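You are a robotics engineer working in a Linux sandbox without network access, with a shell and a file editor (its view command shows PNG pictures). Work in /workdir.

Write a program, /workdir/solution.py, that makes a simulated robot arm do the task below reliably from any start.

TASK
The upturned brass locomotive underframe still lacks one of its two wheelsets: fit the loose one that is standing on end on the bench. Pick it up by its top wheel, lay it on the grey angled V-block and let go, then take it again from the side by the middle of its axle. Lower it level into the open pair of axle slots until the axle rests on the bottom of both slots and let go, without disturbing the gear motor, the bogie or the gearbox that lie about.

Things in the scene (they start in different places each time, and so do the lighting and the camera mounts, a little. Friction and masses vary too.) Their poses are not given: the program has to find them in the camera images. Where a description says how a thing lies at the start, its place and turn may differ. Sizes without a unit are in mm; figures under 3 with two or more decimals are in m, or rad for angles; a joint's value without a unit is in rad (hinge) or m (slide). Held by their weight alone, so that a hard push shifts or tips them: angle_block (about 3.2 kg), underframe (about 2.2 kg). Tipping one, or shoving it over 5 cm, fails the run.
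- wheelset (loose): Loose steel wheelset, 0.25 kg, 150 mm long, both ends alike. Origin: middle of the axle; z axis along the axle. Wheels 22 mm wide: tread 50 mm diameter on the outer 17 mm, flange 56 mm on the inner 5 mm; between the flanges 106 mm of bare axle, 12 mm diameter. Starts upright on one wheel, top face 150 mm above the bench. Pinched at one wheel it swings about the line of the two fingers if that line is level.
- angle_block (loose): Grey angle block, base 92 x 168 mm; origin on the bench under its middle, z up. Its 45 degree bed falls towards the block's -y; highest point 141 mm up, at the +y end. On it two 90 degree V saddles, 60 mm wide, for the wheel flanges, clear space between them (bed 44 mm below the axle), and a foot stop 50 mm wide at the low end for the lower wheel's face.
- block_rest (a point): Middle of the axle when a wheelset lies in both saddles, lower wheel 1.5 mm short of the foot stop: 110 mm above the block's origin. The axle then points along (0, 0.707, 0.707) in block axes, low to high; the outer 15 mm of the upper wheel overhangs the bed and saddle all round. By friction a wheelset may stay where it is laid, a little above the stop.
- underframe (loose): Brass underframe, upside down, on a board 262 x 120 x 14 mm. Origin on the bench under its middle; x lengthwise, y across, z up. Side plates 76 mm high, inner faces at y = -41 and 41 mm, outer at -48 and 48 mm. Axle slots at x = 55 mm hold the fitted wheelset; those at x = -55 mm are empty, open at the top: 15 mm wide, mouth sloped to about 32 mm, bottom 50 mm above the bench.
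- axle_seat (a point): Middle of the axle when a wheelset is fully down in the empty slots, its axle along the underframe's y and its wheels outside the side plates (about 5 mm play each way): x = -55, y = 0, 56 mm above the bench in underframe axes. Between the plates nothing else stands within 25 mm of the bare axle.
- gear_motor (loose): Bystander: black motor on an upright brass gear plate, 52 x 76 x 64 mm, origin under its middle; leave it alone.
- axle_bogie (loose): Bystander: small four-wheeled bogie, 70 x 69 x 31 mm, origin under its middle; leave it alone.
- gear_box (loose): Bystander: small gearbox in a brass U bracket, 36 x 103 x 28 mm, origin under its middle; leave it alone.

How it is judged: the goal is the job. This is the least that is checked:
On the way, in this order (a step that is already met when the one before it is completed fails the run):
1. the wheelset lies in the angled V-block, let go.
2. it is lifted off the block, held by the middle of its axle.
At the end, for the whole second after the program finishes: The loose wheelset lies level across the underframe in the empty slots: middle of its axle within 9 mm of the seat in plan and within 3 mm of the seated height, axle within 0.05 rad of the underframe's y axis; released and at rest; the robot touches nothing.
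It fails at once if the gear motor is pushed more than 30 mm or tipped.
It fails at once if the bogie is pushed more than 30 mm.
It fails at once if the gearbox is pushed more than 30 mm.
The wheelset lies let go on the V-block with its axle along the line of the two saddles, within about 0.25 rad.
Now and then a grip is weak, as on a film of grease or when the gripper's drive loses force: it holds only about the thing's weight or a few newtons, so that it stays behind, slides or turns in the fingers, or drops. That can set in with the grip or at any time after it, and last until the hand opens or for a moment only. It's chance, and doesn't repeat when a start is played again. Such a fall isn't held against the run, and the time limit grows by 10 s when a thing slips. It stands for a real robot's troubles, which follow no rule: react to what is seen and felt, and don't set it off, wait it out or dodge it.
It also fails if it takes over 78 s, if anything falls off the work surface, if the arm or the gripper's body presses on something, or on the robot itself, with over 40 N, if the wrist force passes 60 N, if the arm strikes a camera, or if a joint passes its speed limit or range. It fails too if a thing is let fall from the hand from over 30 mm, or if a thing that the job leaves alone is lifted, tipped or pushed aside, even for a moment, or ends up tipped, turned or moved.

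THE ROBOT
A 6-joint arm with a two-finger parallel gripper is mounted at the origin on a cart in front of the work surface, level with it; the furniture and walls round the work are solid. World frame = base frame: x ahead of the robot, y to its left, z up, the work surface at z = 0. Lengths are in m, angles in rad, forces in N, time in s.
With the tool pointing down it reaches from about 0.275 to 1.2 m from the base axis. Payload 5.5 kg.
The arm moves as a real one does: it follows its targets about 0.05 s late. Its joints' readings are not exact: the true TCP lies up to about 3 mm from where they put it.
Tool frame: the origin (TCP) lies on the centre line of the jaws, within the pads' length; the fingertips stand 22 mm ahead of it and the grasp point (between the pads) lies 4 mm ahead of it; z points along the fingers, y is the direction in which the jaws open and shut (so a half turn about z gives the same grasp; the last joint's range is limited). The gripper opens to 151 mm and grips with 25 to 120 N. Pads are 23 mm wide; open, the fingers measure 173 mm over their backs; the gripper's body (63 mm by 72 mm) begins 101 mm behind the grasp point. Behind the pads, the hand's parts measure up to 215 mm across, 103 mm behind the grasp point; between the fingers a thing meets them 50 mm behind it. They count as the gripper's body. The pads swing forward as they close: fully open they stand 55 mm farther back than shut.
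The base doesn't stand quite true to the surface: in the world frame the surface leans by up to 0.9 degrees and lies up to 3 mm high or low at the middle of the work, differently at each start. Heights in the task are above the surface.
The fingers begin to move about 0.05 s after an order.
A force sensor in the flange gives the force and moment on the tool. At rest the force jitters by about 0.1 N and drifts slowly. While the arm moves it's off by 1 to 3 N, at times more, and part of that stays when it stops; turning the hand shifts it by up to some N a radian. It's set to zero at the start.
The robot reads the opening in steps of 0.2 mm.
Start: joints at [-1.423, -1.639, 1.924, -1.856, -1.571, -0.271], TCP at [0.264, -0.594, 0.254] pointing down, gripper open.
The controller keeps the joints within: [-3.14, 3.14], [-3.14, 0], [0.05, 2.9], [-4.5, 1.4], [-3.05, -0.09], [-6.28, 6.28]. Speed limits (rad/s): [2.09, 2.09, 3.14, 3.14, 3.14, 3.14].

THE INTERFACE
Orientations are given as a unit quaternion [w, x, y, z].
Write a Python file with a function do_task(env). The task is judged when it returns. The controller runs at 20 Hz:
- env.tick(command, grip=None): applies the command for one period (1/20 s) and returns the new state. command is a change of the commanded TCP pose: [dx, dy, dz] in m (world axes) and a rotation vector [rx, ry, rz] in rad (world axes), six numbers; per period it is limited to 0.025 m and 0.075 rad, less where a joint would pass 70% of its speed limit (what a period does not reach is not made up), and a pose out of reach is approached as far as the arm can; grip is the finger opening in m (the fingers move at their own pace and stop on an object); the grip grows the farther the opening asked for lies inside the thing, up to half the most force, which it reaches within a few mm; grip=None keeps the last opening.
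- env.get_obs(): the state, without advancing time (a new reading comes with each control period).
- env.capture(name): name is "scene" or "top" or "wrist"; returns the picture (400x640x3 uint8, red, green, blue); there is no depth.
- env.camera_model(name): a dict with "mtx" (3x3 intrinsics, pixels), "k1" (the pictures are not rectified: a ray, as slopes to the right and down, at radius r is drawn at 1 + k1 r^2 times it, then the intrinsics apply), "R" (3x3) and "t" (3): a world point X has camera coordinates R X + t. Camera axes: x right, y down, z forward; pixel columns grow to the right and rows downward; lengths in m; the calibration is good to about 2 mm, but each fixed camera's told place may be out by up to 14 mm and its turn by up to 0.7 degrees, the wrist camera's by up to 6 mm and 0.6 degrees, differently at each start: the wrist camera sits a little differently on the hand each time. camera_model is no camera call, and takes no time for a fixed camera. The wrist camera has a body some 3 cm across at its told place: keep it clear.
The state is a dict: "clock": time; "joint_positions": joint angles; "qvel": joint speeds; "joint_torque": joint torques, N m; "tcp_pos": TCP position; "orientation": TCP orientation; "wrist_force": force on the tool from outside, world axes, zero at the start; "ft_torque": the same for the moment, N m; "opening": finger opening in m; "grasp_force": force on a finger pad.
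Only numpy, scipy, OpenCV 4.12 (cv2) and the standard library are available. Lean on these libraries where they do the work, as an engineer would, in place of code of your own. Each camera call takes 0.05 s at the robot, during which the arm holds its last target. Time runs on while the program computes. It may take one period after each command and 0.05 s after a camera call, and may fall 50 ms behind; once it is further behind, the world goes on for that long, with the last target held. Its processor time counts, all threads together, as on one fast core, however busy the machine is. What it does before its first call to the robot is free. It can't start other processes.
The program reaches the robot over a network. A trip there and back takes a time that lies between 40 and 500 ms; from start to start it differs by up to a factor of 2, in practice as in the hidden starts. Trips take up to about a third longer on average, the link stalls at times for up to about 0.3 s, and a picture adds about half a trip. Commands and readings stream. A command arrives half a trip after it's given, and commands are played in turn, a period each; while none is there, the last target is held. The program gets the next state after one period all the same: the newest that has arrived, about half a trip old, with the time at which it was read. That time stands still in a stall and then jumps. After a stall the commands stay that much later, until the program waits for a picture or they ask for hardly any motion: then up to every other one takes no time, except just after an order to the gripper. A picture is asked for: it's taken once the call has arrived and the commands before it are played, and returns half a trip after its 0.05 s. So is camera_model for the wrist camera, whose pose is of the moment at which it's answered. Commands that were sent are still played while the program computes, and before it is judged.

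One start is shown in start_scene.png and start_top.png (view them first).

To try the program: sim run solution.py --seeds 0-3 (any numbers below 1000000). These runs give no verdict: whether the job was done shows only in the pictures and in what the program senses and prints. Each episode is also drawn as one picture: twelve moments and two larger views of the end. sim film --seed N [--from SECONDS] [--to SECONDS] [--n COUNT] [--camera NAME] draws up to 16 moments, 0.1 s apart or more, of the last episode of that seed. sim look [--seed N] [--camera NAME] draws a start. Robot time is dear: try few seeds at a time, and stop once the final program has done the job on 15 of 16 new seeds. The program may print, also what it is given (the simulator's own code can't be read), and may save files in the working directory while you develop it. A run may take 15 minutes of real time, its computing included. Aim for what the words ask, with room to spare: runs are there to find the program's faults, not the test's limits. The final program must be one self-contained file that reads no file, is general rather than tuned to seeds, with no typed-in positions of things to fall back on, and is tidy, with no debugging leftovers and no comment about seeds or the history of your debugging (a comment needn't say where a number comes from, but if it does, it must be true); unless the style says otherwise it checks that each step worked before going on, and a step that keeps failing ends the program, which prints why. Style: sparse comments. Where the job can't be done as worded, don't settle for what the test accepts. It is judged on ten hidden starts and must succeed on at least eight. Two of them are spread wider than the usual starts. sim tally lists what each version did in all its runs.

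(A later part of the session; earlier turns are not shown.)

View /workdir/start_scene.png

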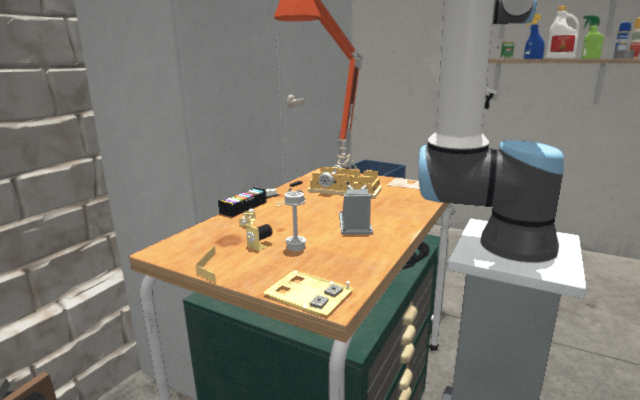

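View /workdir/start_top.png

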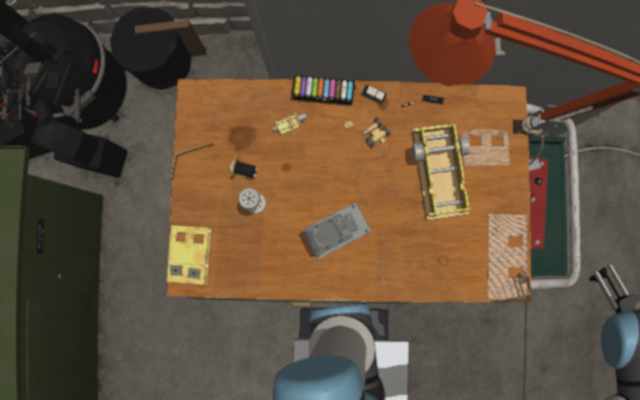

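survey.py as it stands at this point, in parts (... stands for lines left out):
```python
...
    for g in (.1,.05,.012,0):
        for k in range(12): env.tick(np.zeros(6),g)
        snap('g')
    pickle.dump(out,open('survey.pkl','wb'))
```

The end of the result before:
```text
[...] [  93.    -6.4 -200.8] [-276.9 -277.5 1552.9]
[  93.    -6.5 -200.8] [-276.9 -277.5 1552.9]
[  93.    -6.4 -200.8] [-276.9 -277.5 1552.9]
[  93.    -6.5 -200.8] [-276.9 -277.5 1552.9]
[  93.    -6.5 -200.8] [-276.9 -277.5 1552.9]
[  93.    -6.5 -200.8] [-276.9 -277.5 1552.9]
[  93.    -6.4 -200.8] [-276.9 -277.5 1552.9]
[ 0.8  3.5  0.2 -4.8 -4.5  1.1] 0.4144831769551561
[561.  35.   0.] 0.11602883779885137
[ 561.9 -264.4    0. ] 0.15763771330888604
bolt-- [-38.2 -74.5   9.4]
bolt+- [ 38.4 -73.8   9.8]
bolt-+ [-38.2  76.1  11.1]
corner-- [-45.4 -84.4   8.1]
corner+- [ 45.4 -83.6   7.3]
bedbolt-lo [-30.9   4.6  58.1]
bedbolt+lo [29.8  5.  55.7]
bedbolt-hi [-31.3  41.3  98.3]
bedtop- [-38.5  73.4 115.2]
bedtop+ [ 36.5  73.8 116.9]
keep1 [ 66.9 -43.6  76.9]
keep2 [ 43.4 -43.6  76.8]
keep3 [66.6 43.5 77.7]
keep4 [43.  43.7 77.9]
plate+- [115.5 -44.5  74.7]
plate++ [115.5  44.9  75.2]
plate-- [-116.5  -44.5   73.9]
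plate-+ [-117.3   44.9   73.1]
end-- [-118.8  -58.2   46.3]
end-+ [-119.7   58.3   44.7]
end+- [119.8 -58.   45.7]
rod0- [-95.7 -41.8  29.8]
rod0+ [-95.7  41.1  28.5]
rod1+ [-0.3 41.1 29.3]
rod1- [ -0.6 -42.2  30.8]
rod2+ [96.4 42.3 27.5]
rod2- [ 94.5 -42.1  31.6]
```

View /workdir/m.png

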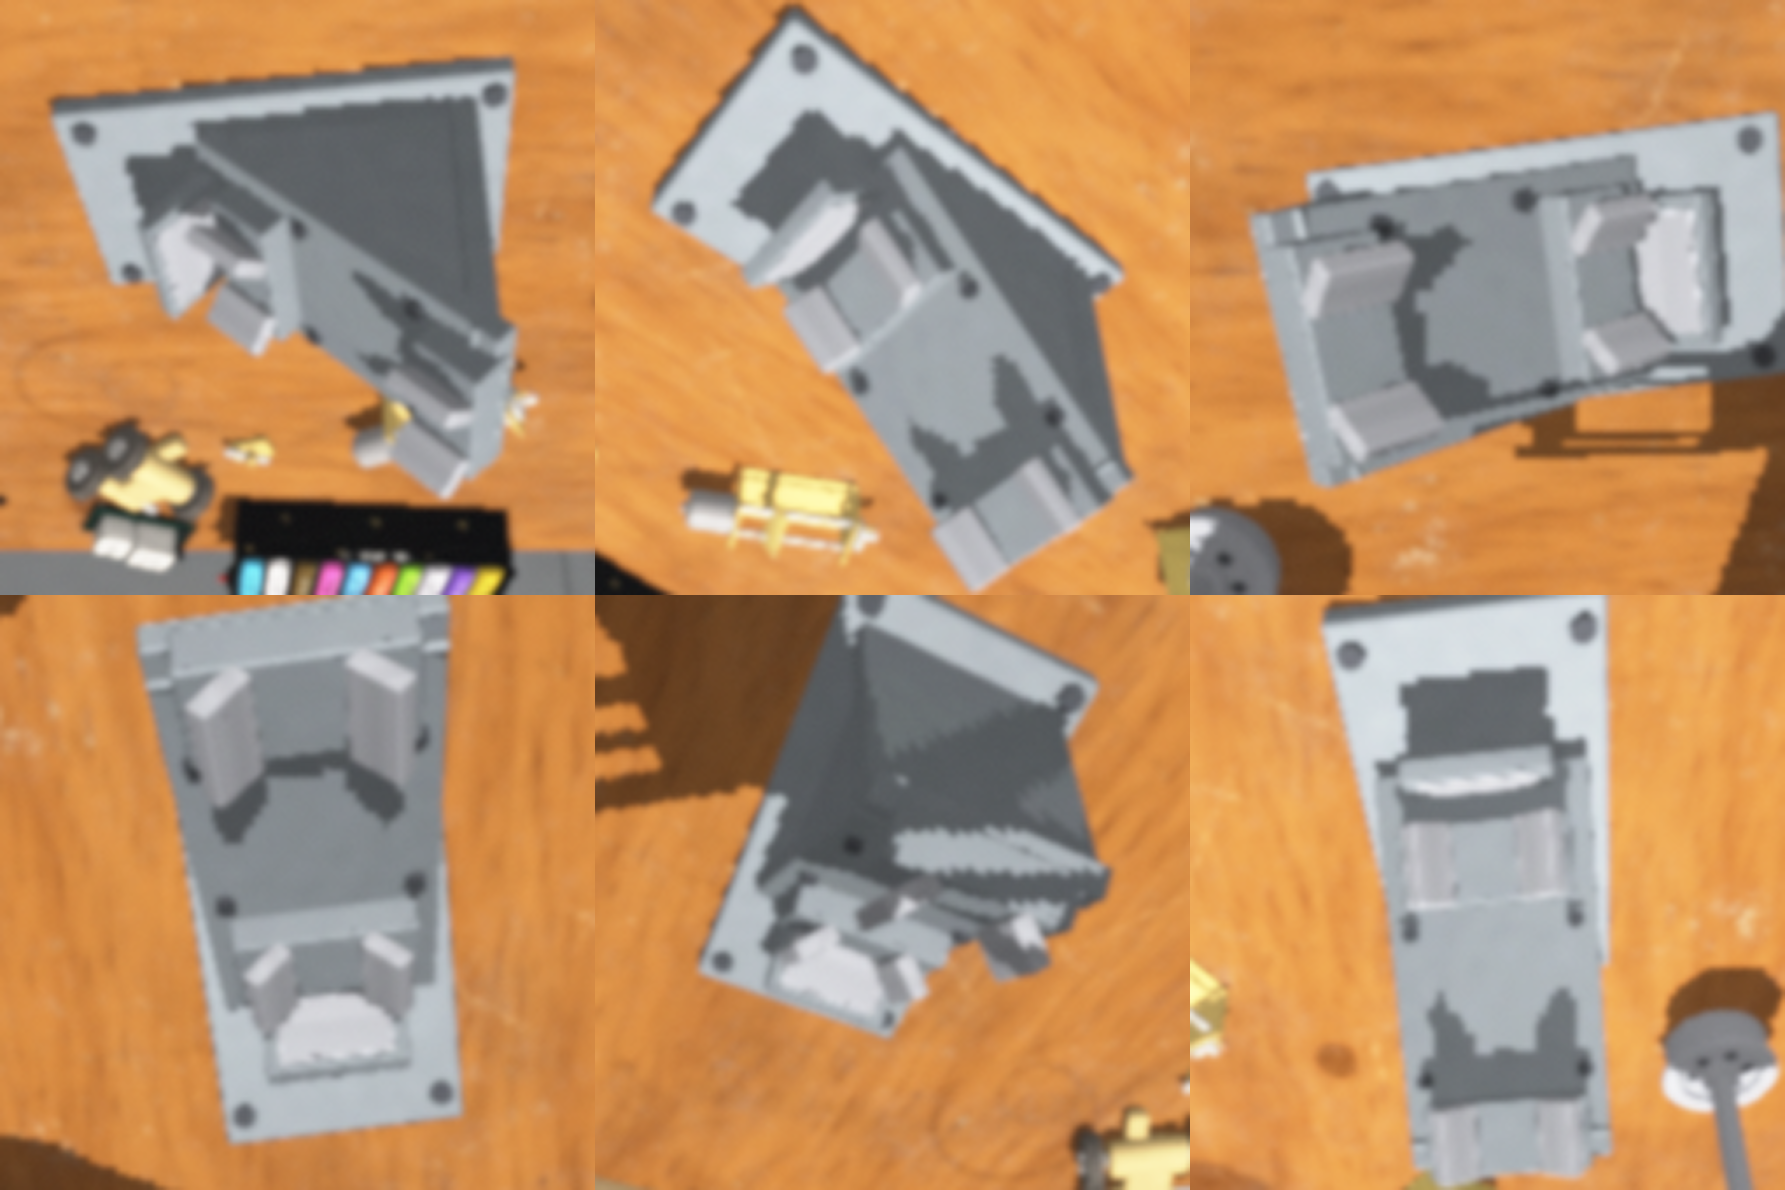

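```bash
cd /workdir; mkdir -p src; cat > src/a_vision.py <<'E'
"""Fit the loose wheelset into the underframe, regripping it on the V-block.

The outlines of solid models are fitted to colour edges in the pictures. One Kalman filter
holds the poses of the things, the lean of the bench and the errors of the camera mounts.
Poses are 4x4 matrices. Models are written in mm, everything else is in m.
"""
from itertools import product

import cv2
import numpy as np
from scipy.ndimage import maximum_filter, uniform_filter1d
from scipy.spatial import ConvexHull
from scipy.spatial.transform import Rotation

cv2.setNumThreads(1)

MM = 1e-3
X, Y, Z = np.eye(3)


class Failure(Exception):
    """The job cannot go on."""


class Slipped(Exception):
    """The wheelset is not where the hand should have it."""


# ---------------------------------------------------------------- geometry

def pose(position=(0, 0, 0), turn=(0, 0, 0)):
    T = np.eye(4)
    T[:3, :3] = cv2.Rodrigues(np.array(turn, float))[0]
    T[:3, 3] = position
    return T


def unit(v):
    return v / np.linalg.norm(v, axis=-1, keepdims=True)


def axes(position, z, x=None):
    """Pose with the given z axis and its x axis as near to x as possible."""
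    z = unit(z)
    y = unit(np.cross(z, np.eye(3)[np.argmin(abs(z))] if x is None else x))
    T = np.eye(4)
    T[:3] = np.c_[np.cross(y, z), y, z, position]
    return T


def shifted(T, offset):
    return pose(offset) @ T


def apply(T, points):
    return points @ T[:3, :3].T + T[:3, 3]


def difference(A, B):
    """Translation and rotation vector, in world axes, that take A to B."""
    return np.r_[B[:3, 3] - A[:3, 3], Rotation.from_matrix(B[:3, :3] @ A[:3, :3].T).as_rotvec()]


def heading(angle):
    return np.array([np.cos(angle), np.sin(angle), 0])


def line_angle(a, b):
    return np.arccos(min(1, abs(a @ b)))


inv = np.linalg.inv


# ---------------------------------------------------------------- models

NOTHING, STEEL, GREY, BRASS, BOARD, HAND = range(6)

REST = axes([0, 0, 110 * MM], Y + Z, X)    # in the block; y points down into the bed
SEAT = axes([-55 * MM, 0, 56 * MM], Y, X)  # in the underframe; y points down into the slots
STANDING_HEIGHT, LYING_HEIGHT, HALF_LENGTH = 75 * MM, 28 * MM, 75 * MM
TREAD, AXLE, WIDE_OPEN = 50 * MM, 12 * MM, 151 * MM


def box(x, y, z):
    return np.array(list(product(x, y, z))) * MM


def cylinder(radius, z, sides):
    angles = np.arange(sides) * 2 * np.pi / sides
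    radius *= 2 / (1 + np.cos(np.pi / sides))
    return np.array([radius * heading(a) + h * Z for a in angles for h in z]) * MM


class Solid:
    """A union of convex parts, each a pair of material and corner points."""

    def __init__(self, parts):
        self.parts = parts
        planes = [np.unique(ConvexHull(p).equations.round(7), axis=0) for _, p in parts]
        self.planes = np.vstack(planes).astype(np.float32)
        self.starts = np.cumsum([0] + [len(p) for p in planes[:-1]])
        self.materials = np.array([material for material, _ in parts])

    def cast(self, T, eye, rays):
        """Distance to, and material of, the first part each ray meets."""
        slope = (rays @ T[:3, :3]).astype(np.float32) @ self.planes[:, :3].T
        slope[slope == 0] = 1e-9
        reach = -(self.planes @ inv(T) @ np.r_[eye, 1]).astype(np.float32) / slope
        enter = np.maximum.reduceat(np.where(slope < 0, reach, 0), self.starts, axis=1)
        leave = np.minimum.reduceat(np.where(slope > 0, reach, np.inf), self.starts, axis=1)
        enter[enter >= leave] = np.inf
        return enter.min(1), self.materials[enter.argmin(1)]

    def clearance(self, T, points):
        """Lower bound on the distance of the nearest point; negative inside."""
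        heights = apply(inv(T), points) @ self.planes[:, :3].T + self.planes[:, 3]
        return np.maximum.reduceat(heights, self.starts, axis=1).min()


def wheelset_parts():
    shapes = [cylinder(6, (-53, 53), 10)]
    for side in (-1, 1):
        shapes += [cylinder(28, (53 * side, 58 * side), 20), cylinder(25, (58 * side, 75 * side), 20)]
    return [(STEEL, shape) for shape in shapes]


def block_parts():
    on_bed = [box((-38, 38), (44, 52), (-86, 59)), box((-25, 25), (12, 44), (-86, -76.5))]
    for span in ((-68, -40), (32, 59)):
        on_bed.append(box((-30, 30), (31, 44), span))
        on_bed += [apply(pose(turn=side * np.pi / 4 * Z), box((-6 * side, 10 * side), (28, 34), span))
                   for side in (-1, 1)]
    wedge = np.vstack([box((-34, 34), (-28, 70), (8,)), box((-34, 34), (70,), (108,))])
    shapes = [box((-46, 46), (-84, 84), (0, 8)), wedge] + [apply(REST, shape) for shape in on_bed]
    return [(GREY, shape) for shape in shapes]


def underframe_parts():
    parts = [(BOARD, box((-131, 131), (-60, 60), (0, 14)))]
    for side in (-1, 1):
        y = (41 * side, 48 * side)
        parts += [(BRASS, box((-116, 116), y, (14, 50))),
                  (BRASS, np.vstack([box((-116, -62.5), y, (50, 64)), box((-116, -71), y, (76,))])),
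                  (BRASS, np.vstack([box((-47.5, 116), y, (50, 64)), box((-39, 116), y, (76,))])),
                  (BRASS, box((116 * side, 122 * side), (-58, 58), (14, 47)))]
    parts += [(STEEL, apply(axes([x * MM, 0, 30 * MM], Y), cylinder(5, (-41, 41), 10))) for x in (-95, 0, 95)]
    fitted = shifted(SEAT, 110 * MM * X)
    return parts + [(material, apply(fitted, shape)) for material, shape in wheelset_parts()]


def fingertip(opening):
    """How far the fingertips stand ahead of the TCP: the pads swing on 80 mm links."""
    return np.sqrt((80 * MM) ** 2 - (opening / 2) ** 2) - 58 * MM


def hand_parts(opening):
    half, tip = opening / 2 / MM, fingertip(opening) / MM
    shapes = [box((-36, 36), (-40, 40), (-170, -97))]
    for side in (-1, 1):
        knuckle = box((-22, 22), (side * (half + 8), side * (half + 34)), (tip - 75, tip - 48))
        shapes += [np.vstack([box((-12, 12), (side * half, side * (half + 11)), (tip,)),
                              box((-12, 12), (side * half, side * (half + 20)), (tip - 55,))]),
                   np.vstack([knuckle, box((-22, 22), (0, side * 36), (-120,))])]
    return [(HAND, shape) for shape in shapes]


SOLIDS = {"block": Solid(block_parts()), "underframe": Solid(underframe_parts()),
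          "wheelset": Solid(wheelset_parts())}


# ---------------------------------------------------------------- pictures

def ramp(value, low, high):
    return np.clip((value - low) / (high - low), 0, 1)


def tints(rgb):
    """Warmth (0 on grey, high on wood and brass) and yellowness; shadows hardly change them."""
    r, g, b = np.moveaxis(rgb, -1, 0)
    return (r - b) / (r + g + b + 15), (g - b) / np.maximum(r - b, 25)


def sample(image, pixels):
    flat = pixels.reshape(len(pixels), -1, 2).astype(np.float32)
    values = cv2.remap(image, flat, None, cv2.INTER_LINEAR, borderMode=cv2.BORDER_REPLICATE)
    return values.reshape(pixels.shape[:-1] + image.shape[2:])


def edge_likeness(inner, outer, material, behind):
    """From 0 to 1: how well the colours on either side suit a border between two materials."""
    (warm_in, yellow_in), (warm_out, yellow_out) = tints(inner), tints(outer)
    light_in, light_out = inner.sum(-1) + 30, outer.sum(-1) + 30
    grey_in = ramp(warm_in, 0.17, 0.09) * ramp(light_in, 100, 150)
    on_warm = grey_in * ramp(warm_out - warm_in, 0.03, 0.1)
    on_grey = grey_in * ramp(abs(np.log(light_in / light_out)), 0.04, 0.15)
    yellow = ramp(warm_in, 0.03, 0.07) * ramp(yellow_in - yellow_out, 0.05, 0.16)
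    grey = np.where((behind == GREY)[:, None], on_grey, on_warm)
    return np.where((material >= BRASS)[:, None], yellow, grey)


class View:
    """A picture with the told model of its camera and, for the wrist, the state of the hand."""

    def __init__(self, name, image, model, tool=None, opening=None):
        self.name, self.tool = name, tool
        self.image = cv2.GaussianBlur(image.astype(np.float32), (3, 3), 0.5)
        self.mtx, self.k1 = model["mtx"], model["k1"]
        self.told = np.vstack([np.c_[model["R"], model["t"]], [0, 0, 0, 1]])
        self.hand = None if tool is None else Solid(hand_parts(opening))

    def project(self, points, zoom):
        slopes = points[..., :2] / np.maximum(points[..., 2:], 1e-3)
        slopes = slopes * (1 + self.k1 * np.minimum((slopes ** 2).sum(-1, keepdims=True), 1.5))
        return slopes * np.diag(self.mtx)[:2] * (1 + zoom) + self.mtx[:2, 2]

    def shows(self, pixels):
        return np.all((pixels > 5) & (pixels < np.array(self.image.shape[1::-1]) - 6), axis=-1)


class Outline:
    """Points on a thing's visible borders, with their outward normals in the picture."""

    def __init__(self, view, name, points, pixels, normals, material, behind):
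        self.view, self.name = view, name
        self.points, self.pixels, self.normals = points, pixels, normals
        self.material, self.behind = material, behind

    def likeness(self, pixels, gap):
        step = gap * self.normals[:, None]
        inner, outer = (sample(self.view.image, pixels + side * step) for side in (-1, 1))
        return edge_likeness(inner, outer, self.material, self.behind)

    def best_shift(self, radius):
        steps = np.arange(-radius, radius + 1, 2)
        shifts = np.array(list(product(steps, steps)))
        scores = self.likeness(self.pixels[:, None] + shifts, 1.8).mean(0)
        return shifts[scores.argmax()], scores.max()

    def match(self, shift, radius):
        """The best edge along each normal, and whether there is one."""
        offsets = np.arange(-radius - 0.5, radius + 0.6, 0.5)
        pixels = (self.pixels + shift)[:, None] + offsets[:, None] * self.normals[:, None]
        slope = np.linalg.norm(np.gradient(sample(self.view.image, pixels), axis=1), axis=2)
        before, here, after = slope[:, :-2], slope[:, 1:-1], slope[:, 2:]
        likeness = self.likeness(pixels[:, 1:-1], 1.6) * ((here > before) & (here >= after))
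        score = likeness * np.sqrt(here) / (1 + (offsets[1:-1] / radius) ** 2)
        best = np.arange(len(pixels)), score.argmax(1)
        fine = 0.25 * (after - before)[best] / np.maximum((2 * here - before - after)[best], 1e-3)
        return pixels[:, 1:-1][best] + np.clip(fine, -0.5, 0.5)[:, None] * self.normals, likeness[best] > 0.5


# ---------------------------------------------------------------- estimation

SIGMAS = {
    "wrist": [0.004] * 3 + [0.006] * 3 + [0.003],  # place, turn and focal length
    "top": [0.009] * 3 + [0.008] * 3 + [0.003],
    "scene": [0.009] * 3 + [0.008] * 3 + [0.003],
    "jitter": [0.0004] * 3 + [0.001] * 3,          # what differs from picture to picture
    "bench": [0.003, 0.01, 0.01],
    "block": [0.05, 0.05, 0.2],
    "underframe": [0.05, 0.05, 0.2],
    "wheelset": [0.05] * 5,
}
ENDS = np.cumsum([len(s) for s in SIGMAS.values()])
SLOTS = {name: np.arange(end - len(s), end) for (name, s), end in zip(SIGMAS.items(), ENDS)}
BENCH_PIVOT = 0.55 * X


class World:
    """Iterated Kalman filter. The wheelset's pose is kept relative to whatever holds it."""

    def __init__(self):
        self.state = np.zeros(ENDS[-1])
        self.covariance = np.diag(np.concatenate(list(SIGMAS.values())) ** 2)
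        self.known = []
        self.holder, self.guess = None, None

    def restart(self, name, value, sigma):
        slot = SLOTS[name]
        self.state[slot] = value
        self.covariance[slot] = self.covariance[:, slot] = 0
        self.covariance[slot, slot] = np.square(sigma)
        if name in SOLIDS and name not in self.known:
            self.known.append(name)

    def expect_wheelset(self, holder, guess, sigma):
        self.holder, self.guess = holder, guess
        self.restart("wheelset", 0, sigma)

    def in_holder(self, state=None):
        s = (self.state if state is None else state)[SLOTS["wheelset"]]
        return self.guess @ pose(s[:3], (s[3], s[4], 0))

    def pose(self, name, tool=None, state=None):
        state = self.state if state is None else state
        if name == "hand":
            return tool
        if name == "wheelset":
            return self.pose(self.holder, tool, state) @ self.in_holder(state)
        a, b, c = state[SLOTS[name]]
        if name == "bench":
            return pose(BENCH_PIVOT + a * Z, (b, c, 0)) @ pose(-BENCH_PIVOT)
        return self.pose("bench", state=state) @ pose((a, b, 0), c * Z)

    def camera(self, view, state=None):
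        state = self.state if state is None else state
        error = state[SLOTS[view.name]] + np.r_[state[SLOTS["jitter"]], 0]
        return pose(error[:3], error[3:6]) @ view.told, error[6]

    def project(self, view, name, points, state=None):
        camera, zoom = self.camera(view, state)
        return view.project(apply(camera @ self.pose(name, view.tool, state), points), zoom)

    def unproject(self, view, pixel, height):
        """The point at a height above the bench that a pixel shows, in bench axes."""
        T = inv(self.camera(view)[0] @ self.pose("bench"))
        slopes = cv2.undistortPoints(np.array([[pixel]], float), view.mtx, np.array([view.k1, 0, 0, 0]))
        ray = T[:3, :3] @ np.r_[slopes[0, 0], 1]
        return T[:3, 3] + ray * (height - T[2, 3]) / ray[2]

    def cast(self, view, eye, points):
        rays = unit(points - eye)
        depth, material = np.full(len(rays), np.inf), np.full(len(rays), NOTHING)
        placed = [(SOLIDS[name], self.pose(name, view.tool)) for name in self.known]
        for solid, T in placed + ([(view.hand, view.tool)] if view.hand else []):
            near = np.flatnonzero(np.linalg.norm(np.cross(rays, T[:3, 3] - eye), axis=1) < 0.17)
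            d, m = solid.cast(T, eye, rays[near])
            first = d < depth[near]
            depth[near[first]], material[near[first]] = d[first], m[first]
        return depth, material

    def outline(self, view, name, spacing):
        T = self.pose(name, view.tool)
        camera, zoom = self.camera(view)
        sides = []
        for material, corners in SOLIDS[name].parts:
            pixels = np.clip(view.project(apply(camera @ T, corners), zoom), -1000, 1600)
            ring = cv2.convexHull(pixels.astype(np.float32), returnPoints=False)[:, 0]
            onward = np.roll(ring, -1)
            sides.append((corners[ring], corners[onward], pixels[onward] - pixels[ring], [material] * len(ring)))
        start, end, run, material = map(np.concatenate, zip(*sides))
        length = np.r_[0, np.cumsum(np.linalg.norm(run, axis=1))]
        along = np.interp(np.arange(0, length[-1], spacing), length, np.arange(len(length)))
        side = np.minimum(along.astype(int), len(run) - 1)
        points = start[side] + (along - side)[:, None] * (end - start)[side]
        normals, material = unit(run[side, ::-1] * [1, -1]), material[side]

        seen = apply(camera @ T, points)
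        pixels, eye = view.project(seen, zoom), inv(camera)[:3, 3]
        step = np.c_[normals, 0 * side] * seen[:, 2:] / view.mtx[0, 0]
        probes = apply(inv(camera), np.vstack([seen - 1.5 * step, seen + 0.3 * step, seen + 2.5 * step]))
        depth, met = (a.reshape(3, -1) for a in self.cast(view, eye, probes))
        contrast = np.where(material >= BRASS, met[1] == NOTHING, (met[1] != material) & (met[1] != STEEL))
        keep = (view.shows(pixels) & contrast & (met[0] == material) & (met[1] == met[2]) & (met[1] != HAND)
                & (depth[1] > np.linalg.norm(seen, axis=1) - 2 * MM))
        return Outline(view, name, points[keep], pixels[keep], normals[keep], material[keep], met[1][keep])

    def misfit(self, outline, targets, state):
        return ((self.project(outline.view, outline.name, outline.points, state) - targets) * outline.normals).sum(1)

    def solve(self, matches, prior, information, scale):
        """One robust Gauss-Newton step; returns the information matrix."""
        rows, errors = [], []
        for outline, targets, found in matches:
            error = self.misfit(outline, targets, self.state)
            J = np.zeros((len(error), len(prior)))
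            for name in {outline.view.name, "bench", outline.name, self.holder} & SLOTS.keys():
                for k in SLOTS[name]:
                    nudged = self.state.copy()
                    nudged[k] += 1e-5
                    J[:, k] = (self.misfit(outline, targets, nudged) - error) / 1e-5
            J[:, SLOTS["jitter"]] = J[:, SLOTS[outline.view.name][:6]]
            rows.append(J[found])
            errors.append(error[found])
        J, error, step = np.vstack(rows), np.concatenate(errors), np.zeros(len(prior))
        for width in scale * np.array([4, 2, 1, 1]):
            weighted = J.T / (1 + ((error + J @ step) / width) ** 2) ** 2
            total = information + weighted @ J
            step = np.linalg.solve(total, information @ (prior - self.state) - weighted @ error)
        self.state = self.state + step
        return total

    def observe(self, view, names, search=0, least=0.5):
        """Fit the named things to a picture. The fit is kept if enough of the first one's outline is found."""
        self.restart("jitter", 0, SIGMAS["jitter"])
        prior, information = self.state.copy(), inv(self.covariance)
        spacing = 3 if view.hand else 1.5
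        for radius, scale, coarse in ((6, 2.5, 2), (4, 1.5, 2), (2, 0.9, 1)):
            outlines = [self.outline(view, name, spacing * coarse) for name in names]
            if len(outlines[0].points) < 10:
                self.state = prior
                return 0
            matches = [(o, *o.match(o.best_shift(search)[0], radius)) for o in outlines if len(o.points) >= 10]
            total, search = self.solve(matches, prior, information, scale), 0
        outline, targets, found = matches[0]
        share = np.mean(found & (abs(self.misfit(outline, targets, self.state)) < 1))
        if share < least:
            self.state = prior
            return 0
        self.covariance = inv(total)
        return share


E
cat > off.py <<'E'
import pickle,time,sys
exec(open('src/a_vision.py').read())
np.set_printoptions(precision=1,suppress=True,linewidth=170)
def tool(s):
    return pose(s['tcp_pos'],Rotation.from_quat(s['orientation'],scalar_first=True).as_rotvec())
def draw(w,v,names,f=3,crop=None):
    im=cv2.resize(v.image.astype(np.uint8)[:,:,::-1],None,fx=f,fy=f,interpolation=cv2.INTER_CUBIC)
    for n in names:
        o=w.outline(v,n,2)
        if len(o.points)<3: continue
        t,fo=o.match(0,2);e=w.misfit(o,t,w.state)
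        for p,a,b in zip(o.pixels,fo,e): cv2.circle(im,tuple(np.round((p+.5)*f-.5).astype(int)),1,(0,0,255) if not a else (0,255,0) if abs(b)<.8 else (255,0,0),-1)
    if v.hand:
        c,z=w.camera(v)
        for m,p in v.hand.parts: cv2.polylines(im,[cv2.convexHull(((v.project(apply(c@v.tool,p),z)+.5)*f).astype(np.int32))],True,(255,255,0))
    if crop:
        c=np.clip(w.project(v,names[0],np.array([[0,0,.05*(names[0]!='wheelset')]]))[0],crop,np.array([640,400])-crop).astype(int)*f
        im=im[c[1]-crop[1]*f:c[1]+crop[1]*f,c[0]-crop[0]*f:c[0]+crop[0]*f]
    return im
def grid(a,c,fn):
    while len(a)%c:a.append(a[0]*0)
    cv2.imwrite(fn,np.vstack([np.hstack(a[i:i+c]) for i in range(0,len(a),c)]))
if __name__=='__main__':
    d=pickle.load(open('survey.pkl','rb'))
    w=World();w.restart('block',[.56,.035,.1],SIGMAS['block']);w.restart('underframe',[.56,-.265,.15],SIGMAS['block'])
    w.expect_wheelset('bench',pose([.449,.178,.075]),[.03,.03,1e-4,1e-3,1e-3])
    V=[]
    for n,im,m,s in d:
        v=View(n,im,m) if n in('top','scene') else View('wrist',im,m,tool(s),s['opening'])
        names={'b':['block','underframe','wheelset'],'w':['wheelset','block','underframe']}.get(n,['underframe','block','wheelset'])
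        t=time.process_time();q=w.observe(v,names,12);V.append((n,v,names))
        print(n,round(q,2),round(time.process_time()-t,2),*[w.state[SLOTS[k]]*1e3 for k in('wrist','bench','block','underframe','wheelset')])
    grid([draw(w,v,nm,3,(100,90)) for n,v,nm in V if n in 'bw'][:9],3,'b.png')
    grid([draw(w,v,nm,3,(150,100)) for n,v,nm in V if n in('uf','top')],2,'uf.png')
    grid([draw(w,v,nm,3)[550:1100,500:1450] for n,v,nm in V[-5:-1]],2,'wg.png')
E
OMP_NUM_THREADS=1 python3 off.py
```

View /workdir/b.png

View /workdir/uf.png

View /workdir/wg.png

```text
top 0.82 0.06 [0. 0. 0. 0. 0. 0. 0.] [ 0.3 -0.4  1.7] [564.5  37.  114.4] [ 563.1 -262.   153.3] [ 0.4  1.3 -0.   0.1 -0. ]
scene 0.83 0.05 [0. 0. 0. 0. 0. 0. 0.] [0.8 9.2 6.3] [555.3  32.1 118. ] [ 555.6 -266.7  158. ] [-9.6 -3.5 -0.   0.1  0. ]
uf 0.79 0.07 [-0.5  1.7 -1.1 -2.  -4.1 -1.7  0.6] [ 1.7 10.3  2.1] [559.8  37.5 119.5] [ 560.6 -261.2  160.4] [-5.3  1.6  0.   0.1  0.1]
uf 0.81 0.06 [-0.5  1.5 -0.5 -1.5 -4.2 -2.8  0.6] [2.  9.6 2.1] [559.5  36.9 118.7] [ 560.3 -261.1  159.1] [-5.4  0.9  0.   0.1  0.1]
uf 0.77 0.06 [ 0.1  0.3  0.3 -9.8 -4.5 -4.1  0.7] [0.7 2.4 0.9] [560.   34.1 117.5] [ 560.8 -263.6  157.6] [-4.8 -2.3  0.   0.1  0.1]
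b 0.73 0.07 [ 2.   1.5  0.5 -6.6 -9.2 -7.8  0.7] [2.3 6.7 4.2] [559.7  35.  116.5] [ 560.5 -263.2  156.5] [-5.3  1.1  0.  -0.1  0.4]
w 0.91 0.06 [ 1.7  2.3 -0.  -6.  -7.4 -9.9  0.8] [1.6 7.4 3.6] [560.7  34.9 113.1] [ 560.6 -263.3  153.5] [-4.   1.2  0.  -0.   0.6]
b 0.73 0.11 [ 2.1  2.9  0.1 -5.3 -7.5 -9.4  2.2] [1.1 7.6 3.2] [560.6  34.5 114.2] [ 560.8 -263.5  154.2] [-4.3  0.8  0.1 -0.3  0.5]
b 0.8 0.13 [ 2.6  3.4  0.2 -4.8 -8.  -8.4  2.5] [0.9 7.4 2.4] [560.4  34.1 116.1] [ 561.  -263.9  155.4] [-4.6  0.2  0.  -0.5  0.5]
b 0.83 0.06 [ 2.6  3.8  0.  -4.4 -8.2 -8.2  2.3] [0.6 7.4 1.8] [560.5  34.1 116.2] [ 561.1 -263.9  155.5] [-4.6  0.2  0.  -0.7  0.5]
w 0.91 0.09 [ 2.9  4.  -0.1 -3.8 -8.8 -8.8  1.8] [0.7 8.2 1.6] [560.5  34.3 115.6] [ 561.1 -263.7  155.3] [-4.6  0.2  0.  -0.7  0.3]
w 0.93 0.07 [ 2.7  4.4  0.  -2.6 -8.  -8.4  2.1] [0.8 8.1 0.4] [560.8  34.2 115.6] [ 561.3 -263.9  155.1] [-4.4  0.2  0.1 -0.7  0.1]
b 0.77 0.07 [ 2.5  4.6  0.2 -2.2 -7.5 -7.9  2.3] [ 0.6  7.5 -0.4] [560.8  34.2 115.6] [ 561.3 -264.   155.1] [-4.4  0.2  0.1 -0.7  0. ]
b 0.98 0.05 [ 2.5  4.6  0.2 -2.3 -7.3 -7.8  2.6] [ 0.7  7.5 -0.6] [560.9  34.2 115.8] [ 561.3 -264.   155.1] [-4.3  0.2  0.1 -0.7  0.1]
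b 0.71 0.05 [ 2.5  4.6  0.2 -2.6 -7.1 -7.5  2.9] [ 0.6  7.5 -1. ] [561.   34.2 116.1] [ 561.5 -264.   155.2] [-4.2  0.2  0.1 -0.8  0.1]
uf 0.81 0.08 [ 2.6  4.6  0.2 -2.9 -7.3 -7.1  2.9] [ 0.4  7.3 -1.1] [561.1  34.2 116.5] [ 561.7 -264.1  155.7] [-4.2  0.1  0.1 -0.8  0.1]
uf 0.75 0.08 [ 2.6  4.3  0.3 -3.2 -7.3 -7.1  3.1] [ 0.5  7.3 -1. ] [561.1  34.2 116.5] [ 561.7 -264.1  155.9] [-4.2  0.1  0.1 -0.8  0.1]
g 0.76 0.08 [ 2.6  4.2  0.4 -3.5 -7.2 -7.1  3.2] [ 0.6  7.3 -1. ] [561.   34.2 116.5] [ 561.7 -264.   156. ] [-4.2  0.2  0.1 -0.8  0.1]
g 0.76 0.08 [ 2.6  4.   0.5 -3.8 -7.2 -7.1  3.2] [ 0.6  7.2 -0.9] [561.   34.2 116.5] [ 561.6 -264.   156.1] [-4.3  0.2  0.1 -0.8  0.1]
g 0.75 0.09 [ 2.5  3.9  0.5 -4.  -7.2 -7.1  3.2] [ 0.6  7.1 -0.9] [561.   34.2 116.5] [ 561.6 -264.   156.2] [-4.3  0.2  0.1 -0.8  0.1]
g 0.75 0.08 [ 2.5  3.8  0.5 -4.3 -7.2 -7.   3.2] [ 0.7  7.  -0.9] [561.   34.2 116.6] [ 561.6 -264.   156.3] [-4.3  0.2  0.1 -0.8  0.1]
```

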